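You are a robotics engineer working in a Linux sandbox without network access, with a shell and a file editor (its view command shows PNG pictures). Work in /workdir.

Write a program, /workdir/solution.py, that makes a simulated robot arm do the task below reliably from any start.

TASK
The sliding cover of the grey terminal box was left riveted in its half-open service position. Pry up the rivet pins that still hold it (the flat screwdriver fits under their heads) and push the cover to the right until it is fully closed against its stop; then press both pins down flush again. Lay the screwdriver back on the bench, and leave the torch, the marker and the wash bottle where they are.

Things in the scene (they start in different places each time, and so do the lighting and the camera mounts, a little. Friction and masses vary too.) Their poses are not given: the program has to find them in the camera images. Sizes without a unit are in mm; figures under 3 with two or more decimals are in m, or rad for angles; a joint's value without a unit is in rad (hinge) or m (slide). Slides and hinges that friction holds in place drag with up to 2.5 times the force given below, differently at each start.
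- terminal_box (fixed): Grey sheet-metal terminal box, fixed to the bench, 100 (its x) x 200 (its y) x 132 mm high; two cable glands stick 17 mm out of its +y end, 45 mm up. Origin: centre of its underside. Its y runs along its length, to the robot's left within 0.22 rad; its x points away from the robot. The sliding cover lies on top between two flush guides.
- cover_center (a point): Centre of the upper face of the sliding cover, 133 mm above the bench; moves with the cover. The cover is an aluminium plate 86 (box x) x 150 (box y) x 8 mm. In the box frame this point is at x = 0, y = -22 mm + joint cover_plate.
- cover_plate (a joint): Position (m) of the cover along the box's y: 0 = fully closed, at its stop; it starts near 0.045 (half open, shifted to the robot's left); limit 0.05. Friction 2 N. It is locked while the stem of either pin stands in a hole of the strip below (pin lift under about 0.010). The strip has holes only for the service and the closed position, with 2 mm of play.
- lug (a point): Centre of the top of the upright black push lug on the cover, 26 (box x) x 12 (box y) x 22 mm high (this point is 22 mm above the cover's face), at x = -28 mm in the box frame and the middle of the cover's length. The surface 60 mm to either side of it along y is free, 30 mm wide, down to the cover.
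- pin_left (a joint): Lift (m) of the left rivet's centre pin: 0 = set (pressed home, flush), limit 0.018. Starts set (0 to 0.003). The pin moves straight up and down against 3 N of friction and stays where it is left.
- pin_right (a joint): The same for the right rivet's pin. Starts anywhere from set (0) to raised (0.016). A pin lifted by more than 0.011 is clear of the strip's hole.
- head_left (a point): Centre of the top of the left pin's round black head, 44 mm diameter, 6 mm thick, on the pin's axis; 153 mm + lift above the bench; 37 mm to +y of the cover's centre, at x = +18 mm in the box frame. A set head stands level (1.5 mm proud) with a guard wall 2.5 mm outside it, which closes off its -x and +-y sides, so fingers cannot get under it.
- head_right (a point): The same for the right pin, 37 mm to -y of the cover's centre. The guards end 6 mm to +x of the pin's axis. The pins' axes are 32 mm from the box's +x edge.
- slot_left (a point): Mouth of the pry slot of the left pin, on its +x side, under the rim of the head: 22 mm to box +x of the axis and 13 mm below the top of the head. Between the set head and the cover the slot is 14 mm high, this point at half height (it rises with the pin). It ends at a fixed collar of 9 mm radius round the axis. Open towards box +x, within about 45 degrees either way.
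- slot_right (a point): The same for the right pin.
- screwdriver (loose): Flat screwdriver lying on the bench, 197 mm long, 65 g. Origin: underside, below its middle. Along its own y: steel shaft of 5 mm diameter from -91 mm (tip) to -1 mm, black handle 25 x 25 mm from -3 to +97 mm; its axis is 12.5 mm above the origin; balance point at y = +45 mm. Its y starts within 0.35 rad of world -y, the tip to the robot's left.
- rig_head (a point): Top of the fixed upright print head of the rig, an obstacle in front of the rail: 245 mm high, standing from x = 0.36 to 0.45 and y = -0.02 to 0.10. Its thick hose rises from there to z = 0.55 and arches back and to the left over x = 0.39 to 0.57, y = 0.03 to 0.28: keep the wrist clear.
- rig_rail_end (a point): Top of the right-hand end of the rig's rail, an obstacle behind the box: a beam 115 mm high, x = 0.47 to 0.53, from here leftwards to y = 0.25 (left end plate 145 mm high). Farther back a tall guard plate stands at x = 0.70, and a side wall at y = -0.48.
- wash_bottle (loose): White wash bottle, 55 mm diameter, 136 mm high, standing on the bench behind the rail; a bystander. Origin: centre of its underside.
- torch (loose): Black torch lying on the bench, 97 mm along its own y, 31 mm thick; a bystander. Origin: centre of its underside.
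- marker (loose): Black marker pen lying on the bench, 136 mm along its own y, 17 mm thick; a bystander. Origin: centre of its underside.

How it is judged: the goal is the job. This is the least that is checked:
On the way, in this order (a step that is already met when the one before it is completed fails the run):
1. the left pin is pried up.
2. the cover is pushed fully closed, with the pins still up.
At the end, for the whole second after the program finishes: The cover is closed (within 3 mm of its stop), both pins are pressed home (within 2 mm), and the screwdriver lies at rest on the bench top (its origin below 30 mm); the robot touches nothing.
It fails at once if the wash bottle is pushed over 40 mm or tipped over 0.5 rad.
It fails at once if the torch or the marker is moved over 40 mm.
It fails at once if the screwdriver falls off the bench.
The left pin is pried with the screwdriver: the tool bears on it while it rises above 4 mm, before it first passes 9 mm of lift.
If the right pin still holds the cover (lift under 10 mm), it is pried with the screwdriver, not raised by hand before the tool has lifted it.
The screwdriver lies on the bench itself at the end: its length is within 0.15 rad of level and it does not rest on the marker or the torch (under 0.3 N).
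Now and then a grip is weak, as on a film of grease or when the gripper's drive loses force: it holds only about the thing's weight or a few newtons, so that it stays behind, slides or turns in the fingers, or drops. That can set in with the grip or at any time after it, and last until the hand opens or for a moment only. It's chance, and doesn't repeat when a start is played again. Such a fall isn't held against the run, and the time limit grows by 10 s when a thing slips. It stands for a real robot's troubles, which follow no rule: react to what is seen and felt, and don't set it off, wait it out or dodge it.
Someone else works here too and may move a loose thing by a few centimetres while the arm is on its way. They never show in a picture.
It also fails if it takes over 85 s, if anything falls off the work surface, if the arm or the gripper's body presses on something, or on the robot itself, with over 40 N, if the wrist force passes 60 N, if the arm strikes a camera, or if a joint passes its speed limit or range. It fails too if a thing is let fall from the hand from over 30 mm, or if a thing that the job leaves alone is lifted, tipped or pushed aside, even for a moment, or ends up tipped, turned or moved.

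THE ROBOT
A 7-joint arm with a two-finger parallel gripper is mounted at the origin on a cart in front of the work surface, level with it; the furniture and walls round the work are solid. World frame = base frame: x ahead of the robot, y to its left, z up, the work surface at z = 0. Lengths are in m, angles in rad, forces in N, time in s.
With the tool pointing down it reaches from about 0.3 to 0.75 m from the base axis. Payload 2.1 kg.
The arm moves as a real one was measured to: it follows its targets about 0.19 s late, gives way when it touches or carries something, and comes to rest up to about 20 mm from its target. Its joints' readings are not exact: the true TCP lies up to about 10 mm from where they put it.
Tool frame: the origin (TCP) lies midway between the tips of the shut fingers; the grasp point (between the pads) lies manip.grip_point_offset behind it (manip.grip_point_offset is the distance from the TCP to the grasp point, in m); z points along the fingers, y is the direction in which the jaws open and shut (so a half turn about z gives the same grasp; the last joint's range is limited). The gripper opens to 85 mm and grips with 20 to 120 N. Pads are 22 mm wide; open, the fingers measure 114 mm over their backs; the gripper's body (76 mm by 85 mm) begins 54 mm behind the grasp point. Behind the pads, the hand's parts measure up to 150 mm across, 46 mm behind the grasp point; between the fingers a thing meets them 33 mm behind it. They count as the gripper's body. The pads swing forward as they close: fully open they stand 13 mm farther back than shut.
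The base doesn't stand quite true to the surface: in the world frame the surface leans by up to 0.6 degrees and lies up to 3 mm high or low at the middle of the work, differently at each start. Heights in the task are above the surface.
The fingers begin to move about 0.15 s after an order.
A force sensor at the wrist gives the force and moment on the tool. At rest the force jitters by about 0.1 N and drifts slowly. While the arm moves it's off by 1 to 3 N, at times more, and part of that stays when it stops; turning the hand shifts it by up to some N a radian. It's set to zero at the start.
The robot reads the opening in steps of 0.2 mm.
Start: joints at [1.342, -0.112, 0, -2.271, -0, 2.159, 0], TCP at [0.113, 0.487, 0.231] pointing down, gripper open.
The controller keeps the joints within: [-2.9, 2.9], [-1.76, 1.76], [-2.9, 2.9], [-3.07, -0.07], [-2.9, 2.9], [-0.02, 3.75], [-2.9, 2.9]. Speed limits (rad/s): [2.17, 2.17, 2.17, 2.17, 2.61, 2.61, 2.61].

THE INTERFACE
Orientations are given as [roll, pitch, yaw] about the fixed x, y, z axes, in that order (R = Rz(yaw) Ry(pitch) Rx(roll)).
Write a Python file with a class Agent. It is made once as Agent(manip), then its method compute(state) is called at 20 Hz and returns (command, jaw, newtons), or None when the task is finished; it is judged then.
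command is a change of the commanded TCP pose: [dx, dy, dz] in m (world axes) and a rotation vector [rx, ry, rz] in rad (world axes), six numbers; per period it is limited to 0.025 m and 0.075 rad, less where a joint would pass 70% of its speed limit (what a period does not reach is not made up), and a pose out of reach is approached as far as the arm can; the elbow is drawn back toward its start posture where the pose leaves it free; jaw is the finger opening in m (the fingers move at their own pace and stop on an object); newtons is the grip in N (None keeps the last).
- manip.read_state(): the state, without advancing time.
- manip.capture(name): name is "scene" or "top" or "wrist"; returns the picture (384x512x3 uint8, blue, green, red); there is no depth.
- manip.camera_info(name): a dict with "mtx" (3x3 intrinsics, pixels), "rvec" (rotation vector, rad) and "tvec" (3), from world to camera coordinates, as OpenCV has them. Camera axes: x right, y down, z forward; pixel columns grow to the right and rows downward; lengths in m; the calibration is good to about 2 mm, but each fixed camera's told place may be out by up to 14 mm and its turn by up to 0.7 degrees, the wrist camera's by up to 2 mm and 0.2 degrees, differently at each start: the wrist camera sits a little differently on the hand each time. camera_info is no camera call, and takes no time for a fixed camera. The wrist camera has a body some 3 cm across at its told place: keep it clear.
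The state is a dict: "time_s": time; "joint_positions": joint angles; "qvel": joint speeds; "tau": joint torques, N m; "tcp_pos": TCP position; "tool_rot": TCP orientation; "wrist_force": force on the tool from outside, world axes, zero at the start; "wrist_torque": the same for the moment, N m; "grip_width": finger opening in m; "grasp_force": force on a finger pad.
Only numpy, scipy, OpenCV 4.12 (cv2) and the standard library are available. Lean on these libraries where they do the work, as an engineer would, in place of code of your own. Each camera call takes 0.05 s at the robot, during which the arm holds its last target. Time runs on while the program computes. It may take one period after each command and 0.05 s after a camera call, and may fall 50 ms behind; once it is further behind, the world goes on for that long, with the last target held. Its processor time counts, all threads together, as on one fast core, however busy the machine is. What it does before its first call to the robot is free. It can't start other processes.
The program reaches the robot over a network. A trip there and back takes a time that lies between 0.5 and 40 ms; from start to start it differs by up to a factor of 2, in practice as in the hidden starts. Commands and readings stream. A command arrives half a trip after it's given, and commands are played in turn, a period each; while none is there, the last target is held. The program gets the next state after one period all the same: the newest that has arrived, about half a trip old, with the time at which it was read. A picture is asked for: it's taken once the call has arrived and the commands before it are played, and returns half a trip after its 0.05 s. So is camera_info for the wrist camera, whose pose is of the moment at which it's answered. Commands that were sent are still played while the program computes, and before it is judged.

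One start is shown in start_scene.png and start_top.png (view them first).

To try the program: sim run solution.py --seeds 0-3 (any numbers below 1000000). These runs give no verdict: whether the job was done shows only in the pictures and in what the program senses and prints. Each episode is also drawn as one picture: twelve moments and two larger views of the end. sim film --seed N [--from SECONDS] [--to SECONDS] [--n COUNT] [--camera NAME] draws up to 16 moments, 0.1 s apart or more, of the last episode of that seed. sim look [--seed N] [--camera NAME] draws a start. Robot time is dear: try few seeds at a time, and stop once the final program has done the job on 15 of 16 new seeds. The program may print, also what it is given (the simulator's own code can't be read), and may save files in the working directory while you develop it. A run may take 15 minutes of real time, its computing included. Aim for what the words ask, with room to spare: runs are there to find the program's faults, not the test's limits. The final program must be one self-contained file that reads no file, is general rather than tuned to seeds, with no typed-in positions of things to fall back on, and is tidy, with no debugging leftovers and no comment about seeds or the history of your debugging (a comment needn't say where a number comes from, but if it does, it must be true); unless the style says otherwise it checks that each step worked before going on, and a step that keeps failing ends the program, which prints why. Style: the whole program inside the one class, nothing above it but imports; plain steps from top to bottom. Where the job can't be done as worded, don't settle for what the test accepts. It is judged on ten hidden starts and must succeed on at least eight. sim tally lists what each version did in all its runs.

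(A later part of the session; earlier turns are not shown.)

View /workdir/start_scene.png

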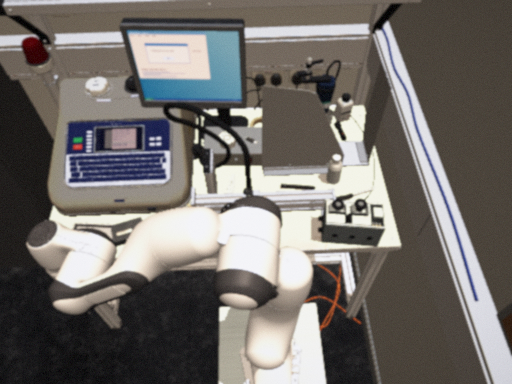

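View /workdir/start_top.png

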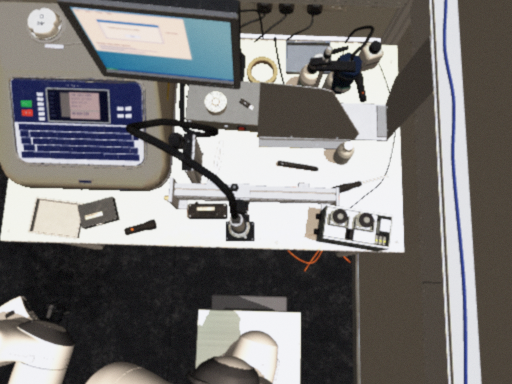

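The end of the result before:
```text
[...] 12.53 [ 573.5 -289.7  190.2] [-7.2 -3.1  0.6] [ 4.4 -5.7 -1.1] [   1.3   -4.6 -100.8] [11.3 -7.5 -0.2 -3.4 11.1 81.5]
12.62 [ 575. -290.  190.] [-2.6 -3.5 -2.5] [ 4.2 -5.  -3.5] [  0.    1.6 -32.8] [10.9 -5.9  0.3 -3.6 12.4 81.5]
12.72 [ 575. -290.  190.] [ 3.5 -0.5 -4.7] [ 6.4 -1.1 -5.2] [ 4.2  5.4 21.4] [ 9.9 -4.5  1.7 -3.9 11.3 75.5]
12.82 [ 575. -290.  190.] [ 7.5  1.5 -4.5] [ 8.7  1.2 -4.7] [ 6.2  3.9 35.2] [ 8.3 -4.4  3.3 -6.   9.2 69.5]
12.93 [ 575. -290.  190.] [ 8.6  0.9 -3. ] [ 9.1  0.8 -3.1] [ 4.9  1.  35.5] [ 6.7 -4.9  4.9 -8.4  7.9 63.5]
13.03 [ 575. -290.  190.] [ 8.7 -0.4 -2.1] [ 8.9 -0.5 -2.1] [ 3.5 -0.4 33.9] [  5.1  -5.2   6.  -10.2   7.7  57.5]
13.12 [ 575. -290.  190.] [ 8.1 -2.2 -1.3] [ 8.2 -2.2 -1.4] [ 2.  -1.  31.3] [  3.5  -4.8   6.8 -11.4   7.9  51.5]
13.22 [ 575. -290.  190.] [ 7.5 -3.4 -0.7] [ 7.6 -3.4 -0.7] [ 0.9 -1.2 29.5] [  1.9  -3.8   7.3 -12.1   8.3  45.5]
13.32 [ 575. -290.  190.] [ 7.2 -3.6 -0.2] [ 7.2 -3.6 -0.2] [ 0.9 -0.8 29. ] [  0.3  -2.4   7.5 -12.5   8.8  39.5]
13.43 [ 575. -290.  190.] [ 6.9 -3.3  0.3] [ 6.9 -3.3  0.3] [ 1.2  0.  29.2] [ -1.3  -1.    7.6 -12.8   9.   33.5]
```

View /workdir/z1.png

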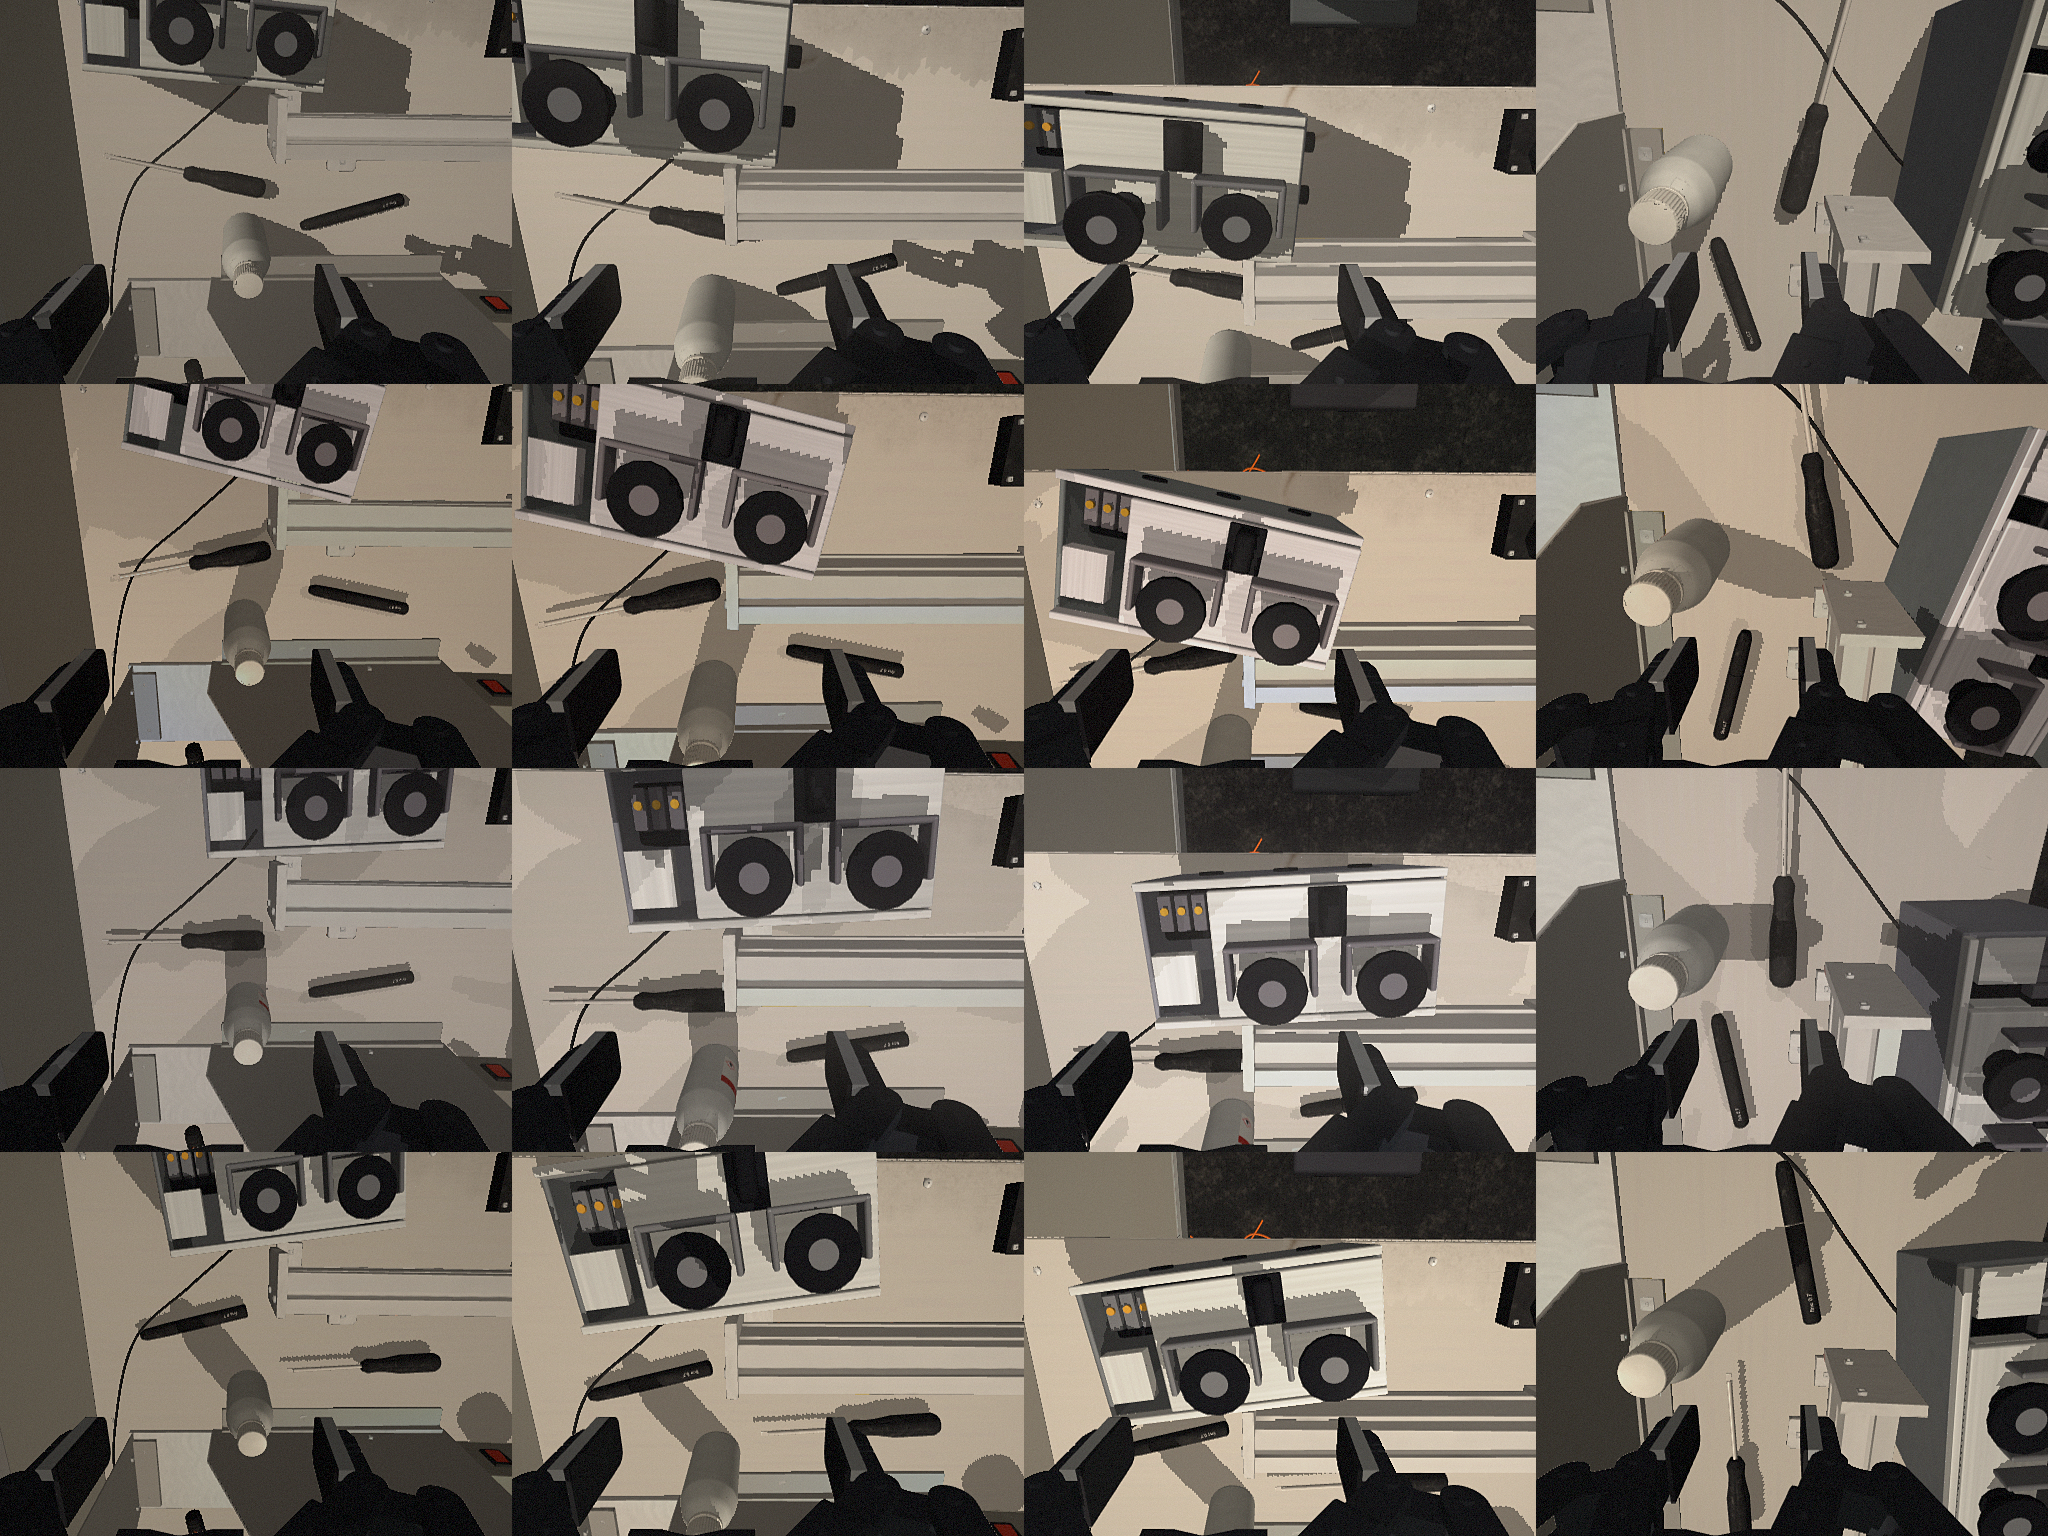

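```bash
cd /workdir; cat > dev/arm.py <<'E'
import numpy as np,pickle,glob
from scipy.spatial.transform import Rotation as Rot
DH=[(0,.333,0),(0,0,-np.pi/2),(0,.316,np.pi/2),(.0825,0,np.pi/2),(-.0825,.384,-np.pi/2),(0,0,np.pi/2),(.088,0,np.pi/2)]
MASS=[4.97,.647,3.23,3.59,1.226,1.667,.736+1.2]
COM=np.array([[.0039,.002,-.048],[-.003,-.029,.0035],[.0275,.039,-.0665],[-.053,.104,.027],[-.012,.041,-.038],[.06,-.014,-.0105],[.004,-.002,.125]])
INER=[[.70,.706,.009],[.008,.028,.026],[.037,.036,.011],[.026,.0196,.028],[.0355,.029,.0086],[.002,.0044,.0054],[.018,.016,.006]]
def frames(q):
    T=np.eye(4);o=[]
    for (a,d,al),t in zip(DH,q):
        c,s,ca,sa=np.cos(t),np.sin(t),np.cos(al),np.sin(al)
        T=T@np.array([[c,-s,0,a],[s*ca,c*ca,-sa,-d*sa],[s*sa,c*sa,ca,d*ca],[0,0,0,1]]);o.append(T)
    return np.array(o)
def jac(F,p,n=7):
    J=np.zeros((6,7)); J[:3,:n]=np.cross(F[:n,:3,2],p-F[:n,:3,3]).T; J[3:,:n]=F[:n,:3,2].T; return J
L=0.107+0.163
def tcp(F,L_=None): return F[6,:3,3]+F[6,:3,2]*(L_ or L),F[6,:3,:3]
def mass(F):
    M=np.zeros((7,7));g=np.zeros(7)
    for i in range(7):
        R=F[i,:3,:3];J=jac(F,F[i,:3,3]+R@COM[i],i+1)
        M+=MASS[i]*J[:3].T@J[:3]+J[3:].T@R@np.diag(INER[i])@R.T@J[3:]; g+=9.81*MASS[i]*J[2]
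    return M,g
if __name__=='__main__':
    np.set_printoptions(precision=3,suppress=True,linewidth=200)
    log,_=pickle.load(open(sorted(glob.glob('data/e1_*'))[0],'rb'))
    for st,p,r in log[::60]:
        F=frames(st['joint_positions']); print((F[6,:3,:3].T@(st['tcp_pos']-F[6,:3,3]))*1000,(Rot.from_matrix(F[6,:3,:3]).inv()*Rot.from_euler('xyz',st['tool_rot'])).as_rotvec())
    for st,p,r in log[::5]:
        F=frames(st['joint_positions']); M,g=mass(F)
        P,R=tcp(F); J=jac(F,st['tcp_pos'])
        e=np.r_[p-st['tcp_pos'],(Rot.from_rotvec(r)*Rot.from_euler('xyz',st['tool_rot']).inv()).as_rotvec()]
        if st['time_s']>4.5: print(round(st['time_s'],1),st['qvel'],(st['tau']-g).round(2),(np.linalg.pinv(J)@e*1000).round(0))
E
python3 dev/arm.py
```

```text
[  0.   -0.  280.4] [ 0. -0.  0.]
[  0.   -0.  280.4] [ 0.  0. -0.]
[  0.   -0.  280.4] [ 0.  0. -0.]
[  0.   -0.  280.4] [0. 0. 0.]
[  0.   -0.  280.4] [0. 0. 0.]
[  0.   -0.  280.4] [0. 0. 0.]
[  0.   -0.  280.4] [0. 0. 0.]
[  0.    0.  280.4] [-0.  0.  0.]
4.5 [-0.186  0.352  0.066  0.256  0.129  0.001 -0.074] [-0.32 -1.56  1.54  0.39  0.58  0.51 -0.47] [ -1.  40.  -9.  43.  21.   2. -21.]
4.8 [-0.175  0.001  0.184  0.013  0.016 -0.001  0.002] [-1.12  0.22  0.39  0.46  0.6   0.3  -0.43] [ -0.   7.  -4.  16.  13.   2. -20.]
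5.0 [-0.168  0.     0.159  0.001  0.014 -0.001 -0.011] [-0.92  0.6   0.59  0.25  0.61  0.27 -0.47] [ -1.   9.  -4.  14.  13.   2. -22.]
5.3 [-0.151  0.001  0.148 -0.     0.014  0.001 -0.01 ] [-0.91  0.81  0.61  0.1   0.62  0.22 -0.48] [ -0.  10.  -4.  14.  13.   2. -22.]
5.7 [-0.052  0.002  0.047 -0.002  0.006 -0.    -0.005] [-0.98  1.16  0.7  -0.13  0.61  0.21 -0.45] [ -0.  16.  -4.   4.  14.  17. -22.]
5.9 [-0.123  0.095  0.114 -0.047  0.04   0.139 -0.021] [-0.88  2.71  0.67 -2.75  0.54  0.65 -0.47] [ -1.  29.  -5. -46.  18.  83. -23.]
6.2 [-0.116  0.18   0.109 -0.208  0.052  0.366 -0.024] [-0.92  1.53  0.6  -1.85  0.59  0.67 -0.43] [ -1.  34.  -4. -61.  21. 102. -25.]
6.4 [-0.105  0.182  0.107 -0.157  0.047  0.31  -0.023] [-0.99  0.18  0.53 -0.97  0.59  0.72 -0.45] [ -2.  23.  -2. -38.  21.  73. -26.]
6.7 [-0.097  0.072  0.096 -0.027  0.009  0.078 -0.004] [-1.03 -0.64  0.5  -0.55  0.62  0.73 -0.47] [ -3.  -5.  -1. -15.  15.  29. -23.]
6.9 [-0.089  0.001  0.086 -0.001 -0.001  0.006 -0.   ] [-0.93  0.11  0.63 -1.05  0.58  0.66 -0.46] [ -2.  -9.  -1. -14.  14.  24. -23.]
7.2 [-0.078 -0.001  0.079 -0.     0.    -0.     0.   ] [-0.93  0.07  0.58 -1.    0.54  0.67 -0.44] [ -2. -10.  -1. -14.  13.  24. -22.]
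7.4 [-0.07   0.     0.072 -0.    -0.     0.001  0.001] [-0.94  0.11  0.59 -0.98  0.5   0.68 -0.44] [ -2. -10.  -1. -14.  12.  24. -21.]
7.8 [-0.024 -0.002  0.023  0.     0.     0.002 -0.   ] [-0.92  0.14  0.67 -0.94  0.5   0.7  -0.42] [ -0.   1.   1.  -0.  13.  21. -18.]
8.0 [-0.035  0.021  0.086  0.039  0.02   0.005  0.001] [-0.61  1.52  0.91  0.79  0.63  0.73 -0.22] [ 5. 51.  7. 62. 22.  4. -7.]
8.3 [-0.011  0.212  0.093  0.269  0.041  0.002 -0.   ] [-0.93  2.    0.63  0.33  0.61  0.11  0.21] [  6.  86.   9. 105.  22. -16.  10.]
8.5 [-0.012  0.262  0.076  0.304  0.019 -0.     0.03 ] [-1.17  0.99  0.42  0.19  0.56 -0.61  0.49] [  4.  68.   5.  93.  16. -34.  21.]
8.8 [-0.025  0.126  0.047  0.14  -0.    -0.001  0.021] [-1.43  0.23  0.17  0.16  0.56 -1.05  0.44] [ -1.  22.  -0.  43.  11. -38.  15.]
9.0 [-0.04  -0.002  0.033  0.009  0.001 -0.011 -0.001] [-0.92  0.78  0.61  0.4   0.5  -1.    0.44] [ -0.   9.  -0.  29.   9. -36.  15.]
9.3 [-0.029  0.     0.032  0.001  0.     0.001  0.   ] [-0.93  0.88  0.6   0.33  0.41 -1.01  0.48] [  1.   9.  -0.  27.   7. -35.  17.]
9.5 [-0.025  0.001  0.029 -0.001  0.    -0.001  0.003] [-0.97  0.84  0.57  0.37  0.31 -1.01  0.47] [  1.   9.  -1.  27.   5. -35.  18.]
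9.9 [-0.01   0.     0.009  0.001 -0.    -0.     0.002] [-0.96  0.86  0.63  0.39  0.22 -1.01  0.47] [  1.  11.  -1.  29.   3. -36.  19.]
10.2 [-0.017  0.006  0.026  0.018 -0.002 -0.008  0.009] [-0.93  1.26  0.66  0.39  0.17 -1.    0.46] [  3.  20.  -0.  40.   2. -38.  21.]
10.4 [-0.012  0.039  0.026  0.056 -0.001 -0.015  0.014] [-0.94  1.32  0.6   0.34  0.12 -0.99  0.44] [  3.  25.  -0.  46.   2. -39.  22.]
10.7 [-0.011  0.045  0.024  0.06   0.    -0.016  0.013] [-1.01  1.11  0.57  0.36  0.05 -1.03  0.47] [  2.  22.  -1.  43.   1. -39.  21.]
10.9 [-0.014  0.021  0.017  0.027  0.    -0.006  0.006] [-1.05  1.03  0.53  0.31  0.02 -1.02  0.44] [  2.  14.  -2.  32.  -1. -36.  20.]
11.2 [-0.015 -0.     0.016  0.002 -0.    -0.002  0.001] [-0.97  1.12  0.59  0.36 -0.02 -1.01  0.47] [  2.  11.  -2.  28.  -2. -35.  20.]
11.4 [-0.015  0.     0.011  0.001 -0.001 -0.004 -0.001] [-1.04  0.94  0.53  0.08 -0.08 -1.01  0.42] [  1.   3.  -3.  17.  -3. -31.  18.]
11.7 [-0.021 -0.     0.006 -0.     0.001 -0.003  0.001] [-0.99  0.46  0.56 -0.62 -0.13 -1.01  0.35] [  1.  -9.  -3.   1.  -4. -26.  16.]
11.9 [-0.018 -0.     0.007 -0.     0.001 -0.002  0.001] [-0.91  0.    0.63 -1.26 -0.19 -1.02  0.27] [  1. -18.  -3. -12.  -5. -21.  14.]
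12.2 [-0.014 -0.     0.009 -0.001 -0.001 -0.     0.   ] [-0.89 -0.21  0.66 -1.57 -0.25 -1.02  0.27] [  2. -20.  -2. -15.  -6. -20.  14.]
12.4 [-0.009 -0.001  0.01  -0.     0.002  0.001 -0.001] [-0.95 -0.21  0.61 -1.57 -0.28 -1.01  0.24] [  3. -20.  -2. -15.  -6. -19.  14.]
12.7 [-0.006 -0.     0.011 -0.003  0.    -0.002 -0.001] [-0.84 -0.33  0.71 -1.62 -0.3  -1.01  0.3 ] [  5. -23.  -1. -20.  -7. -18.  18.]
12.9 [-0.     0.001  0.023 -0.011 -0.     0.001  0.001] [-0.78 -0.81  0.67 -1.61 -0.29 -0.92  0.46] [  7. -29.  -0. -26.  -9. -15.  26.]
13.2 [ 0.001  0.001  0.026 -0.012 -0.    -0.001  0.022] [-0.66 -1.36  0.57 -1.56 -0.36 -0.86  0.44] [  8. -34.  -1. -31. -10. -13.  28.]
13.4 [-0.002 -0.014  0.014 -0.018 -0.001  0.     0.014] [-0.6  -1.35  0.48 -1.54 -0.37 -0.79  0.45] [  6. -34.  -2. -29. -11. -13.  26.]
13.7 [ 0.    -0.005  0.    -0.005 -0.    -0.001 -0.001] [-0.64 -1.2   0.55 -1.62 -0.4  -0.8   0.47] [  5. -31.  -3. -27. -11. -13.  24.]
13.9 [ 0.001  0.001 -0.    -0.001  0.     0.001  0.001] [-0.84 -1.19  0.45 -1.52 -0.39 -0.79  0.44] [  3. -28.  -4. -23. -11. -14.  21.]
14.2 [-0.016 -0.    -0.001 -0.001  0.     0.001 -0.001] [-1.15 -1.02  0.09 -1.23 -0.45 -0.73  0.34] [  0. -23.  -5. -15. -10. -16.  15.]
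14.4 [-0.027  0.001  0.001  0.    -0.    -0.     0.   ] [-0.94 -0.79  0.16 -0.86 -0.5  -0.71  0.16] [ -1. -17.  -5.  -7. -10. -18.   9.]
14.7 [-0.016  0.003  0.001 -0.    -0.001 -0.002  0.001] [-0.85 -0.65  0.21 -0.58 -0.51 -0.7   0.04] [  1. -15.  -3.  -4. -11. -19.   6.]
14.9 [-0.001  0.     0.002 -0.    -0.001  0.001 -0.001] [-0.88 -0.61  0.28 -0.53 -0.51 -0.71  0.07] [  2. -15.  -2.  -4. -11. -19.   7.]
15.2 [-0.001  0.     0.     0.001 -0.001 -0.002  0.001] [-0.93 -0.69  0.3  -0.5  -0.52 -0.73  0.07] [  2. -16.  -2.  -2. -11. -22.   7.]
15.4 [-0.    -0.003  0.    -0.001  0.001 -0.     0.002] [-0.97 -1.43  0.37  0.14 -0.53 -0.81  0.06] [  2. -20.  -2.   3. -11. -31.   7.]
15.7 [-0.    -0.025 -0.001 -0.    -0.001 -0.016  0.   ] [-0.97 -1.44  0.42  0.42 -0.53 -1.04  0.07] [  2. -21.  -2.   8. -11. -41.   7.]
15.9 [ 0.001 -0.022 -0.     0.015 -0.    -0.034 -0.   ] [-0.97 -1.08  0.5   0.27 -0.54 -1.01  0.06] [  2. -16.  -2.  10. -11. -39.   7.]
16.2 [-0.    -0.002 -0.001  0.002 -0.001 -0.003  0.001] [-0.96 -1.02  0.55  0.25 -0.55 -1.    0.03] [  2. -13.  -2.   8. -11. -34.   7.]
16.4 [-0.001 -0.    -0.001 -0.002  0.    -0.001  0.001] [-0.98 -1.09  0.59  0.26 -0.54 -0.99  0.05] [  2. -12.  -2.   7. -11. -32.   7.]
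16.7 [-0.002 -0.002  0.002 -0.     0.     0.001  0.001] [-0.97 -0.45  0.6  -0.25 -0.56 -0.98  0.05] [  2.  -9.  -2.   2. -11. -24.   7.]
16.9 [-0.002  0.     0.003  0.002  0.001 -0.001  0.001] [-0.97  0.74  0.58 -1.23 -0.58 -0.88  0.05] [  2.  -4.  -2.  -4. -11. -14.   7.]
17.2 [-0.001  0.01   0.003 -0.007  0.001  0.     0.   ] [-0.96  1.37  0.6  -1.68 -0.58 -0.66  0.06] [  2.  -2.  -2.  -7. -11.  -7.   7.]
17.4 [-0.002  0.011  0.002 -0.    -0.     0.001 -0.   ] [-0.98  0.96  0.59 -1.45 -0.58 -0.52  0.06] [  2.  -5.  -2.  -6. -11.  -6.   7.]
17.7 [-0.003  0.001  0.002 -0.001  0.001 -0.    -0.   ] [-0.96  1.04  0.61 -1.49 -0.61 -0.51  0.05] [  1.  -5.  -1.  -5. -12.  -7.  -4.]
17.9 [-0.018 -0.     0.029  0.    -0.     0.    -0.236] [-1.11  0.88  0.52 -0.94 -0.81 -0.52 -0.51] [  -8.    1.    7.   10.  -14.  -16. -108.]
18.2 [-0.06   0.     0.055  0.004 -0.005 -0.002 -0.707] [-1.12  0.49  0.47  0.54 -0.83 -0.57 -0.48] [ -16.   12.   14.   36.  -17.  -32. -196.]
18.4 [-0.078  0.019  0.077  0.084 -0.013 -0.051 -0.996] [-1.04  1.24  0.54  0.55 -0.83 -0.98 -0.42] [ -20.   25.   19.   60.  -20.  -50. -248.]
18.7 [-0.083  0.058  0.086  0.141 -0.021 -0.093 -1.137] [-1.03  1.24  0.49  0.44 -0.85 -0.91 -0.4 ] [ -21.   31.   21.   67.  -22.  -52. -268.]
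18.9 [-0.078  0.071  0.081  0.154 -0.026 -0.098 -1.132] [-1.04  1.01  0.52  0.52 -0.84 -0.81 -0.38] [ -20.   30.   21.   66.  -24.  -49. -255.]
19.2 [-0.059  0.066  0.063  0.14  -0.026 -0.087 -0.984] [-0.99  0.94  0.53  0.53 -0.85 -0.79 -0.39] [ -16.   26.   18.   58.  -24.  -42. -211.]
19.4 [-0.027  0.051  0.032  0.106 -0.017 -0.063 -0.692] [-0.94  0.87  0.58  0.54 -0.85 -0.73 -0.38] [  -9.   20.   11.   45.  -21.  -33. -135.]
19.7 [-0.001  0.027 -0.001  0.05  -0.    -0.026 -0.259] [-0.78  0.83  0.55  0.54 -0.85 -0.72 -0.37] [ -1.  11.   2.  28. -17. -22. -40.]
19.9 [ 0.     0.004  0.     0.005 -0.001 -0.001 -0.026] [-0.38  0.81  0.13  0.68 -0.75 -0.68 -0.43] [  2.   7.  -1.  23. -16. -20. -14.]
20.2 [ 0.    -0.    -0.001  0.001 -0.001 -0.    -0.005] [-0.1   0.82 -0.33  0.68 -0.64 -0.71 -0.47] [  2.   7.  -1.  22. -16. -19. -12.]
20.4 [ 0.001  0.001 -0.001 -0.001  0.     0.001 -0.001] [ 0.17  0.84 -0.73  0.68 -0.54 -0.69 -0.45] [  2.   7.  -1.  22. -16. -19. -11.]
20.8 [ 0.002  0.001 -0.007  0.    -0.001 -0.001 -0.004] [ 0.62  0.82 -0.8   0.66 -0.47 -0.72 -0.48] [  3.   9.  -1.  19. -16. -14. -10.]
21.0 [ 0.024  0.051 -0.024  0.001  0.    -0.001 -0.001] [ 0.55  2.06 -0.88 -0.91 -0.4  -0.13 -0.47] [  3.  19.  -1. -13. -16.  32.  -9.]
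21.3 [ 0.022  0.139 -0.026 -0.066  0.     0.162 -0.001] [ 0.55  1.73 -0.89 -1.9  -0.41  1.02 -0.44] [  3.  18.  -2. -51. -16.  90.  -9.]
21.5 [ 0.02   0.139 -0.023 -0.119  0.001  0.244 -0.002] [ 0.59  0.15 -0.82 -0.88 -0.42  1.02 -0.46] [  3.   8.  -2. -47. -17.  81.  -9.]
21.8 [ 0.018  0.066 -0.02  -0.041 -0.     0.095 -0.004] [ 0.57 -0.77 -0.8  -0.39 -0.37  1.04 -0.44] [  3. -12.  -2. -28. -15.  46.  -8.]
22.0 [ 0.014 -0.001 -0.015  0.001  0.001  0.001 -0.   ] [ 0.55 -0.12 -0.84 -0.8  -0.3   1.   -0.48] [  2. -17.  -1. -26. -14.  39.  -9.]
22.3 [ 0.013 -0.002 -0.014  0.001  0.     0.    -0.001] [ 0.56 -0.1  -0.85 -0.82 -0.2   1.01 -0.47] [  2. -17.  -1. -26. -13.  39.  -9.]
22.5 [ 0.011  0.001 -0.013 -0.    -0.001  0.001 -0.003] [ 0.55 -0.16 -0.86 -0.81 -0.14  1.   -0.45] [  1. -17.  -1. -26. -11.  39.  -9.]
```

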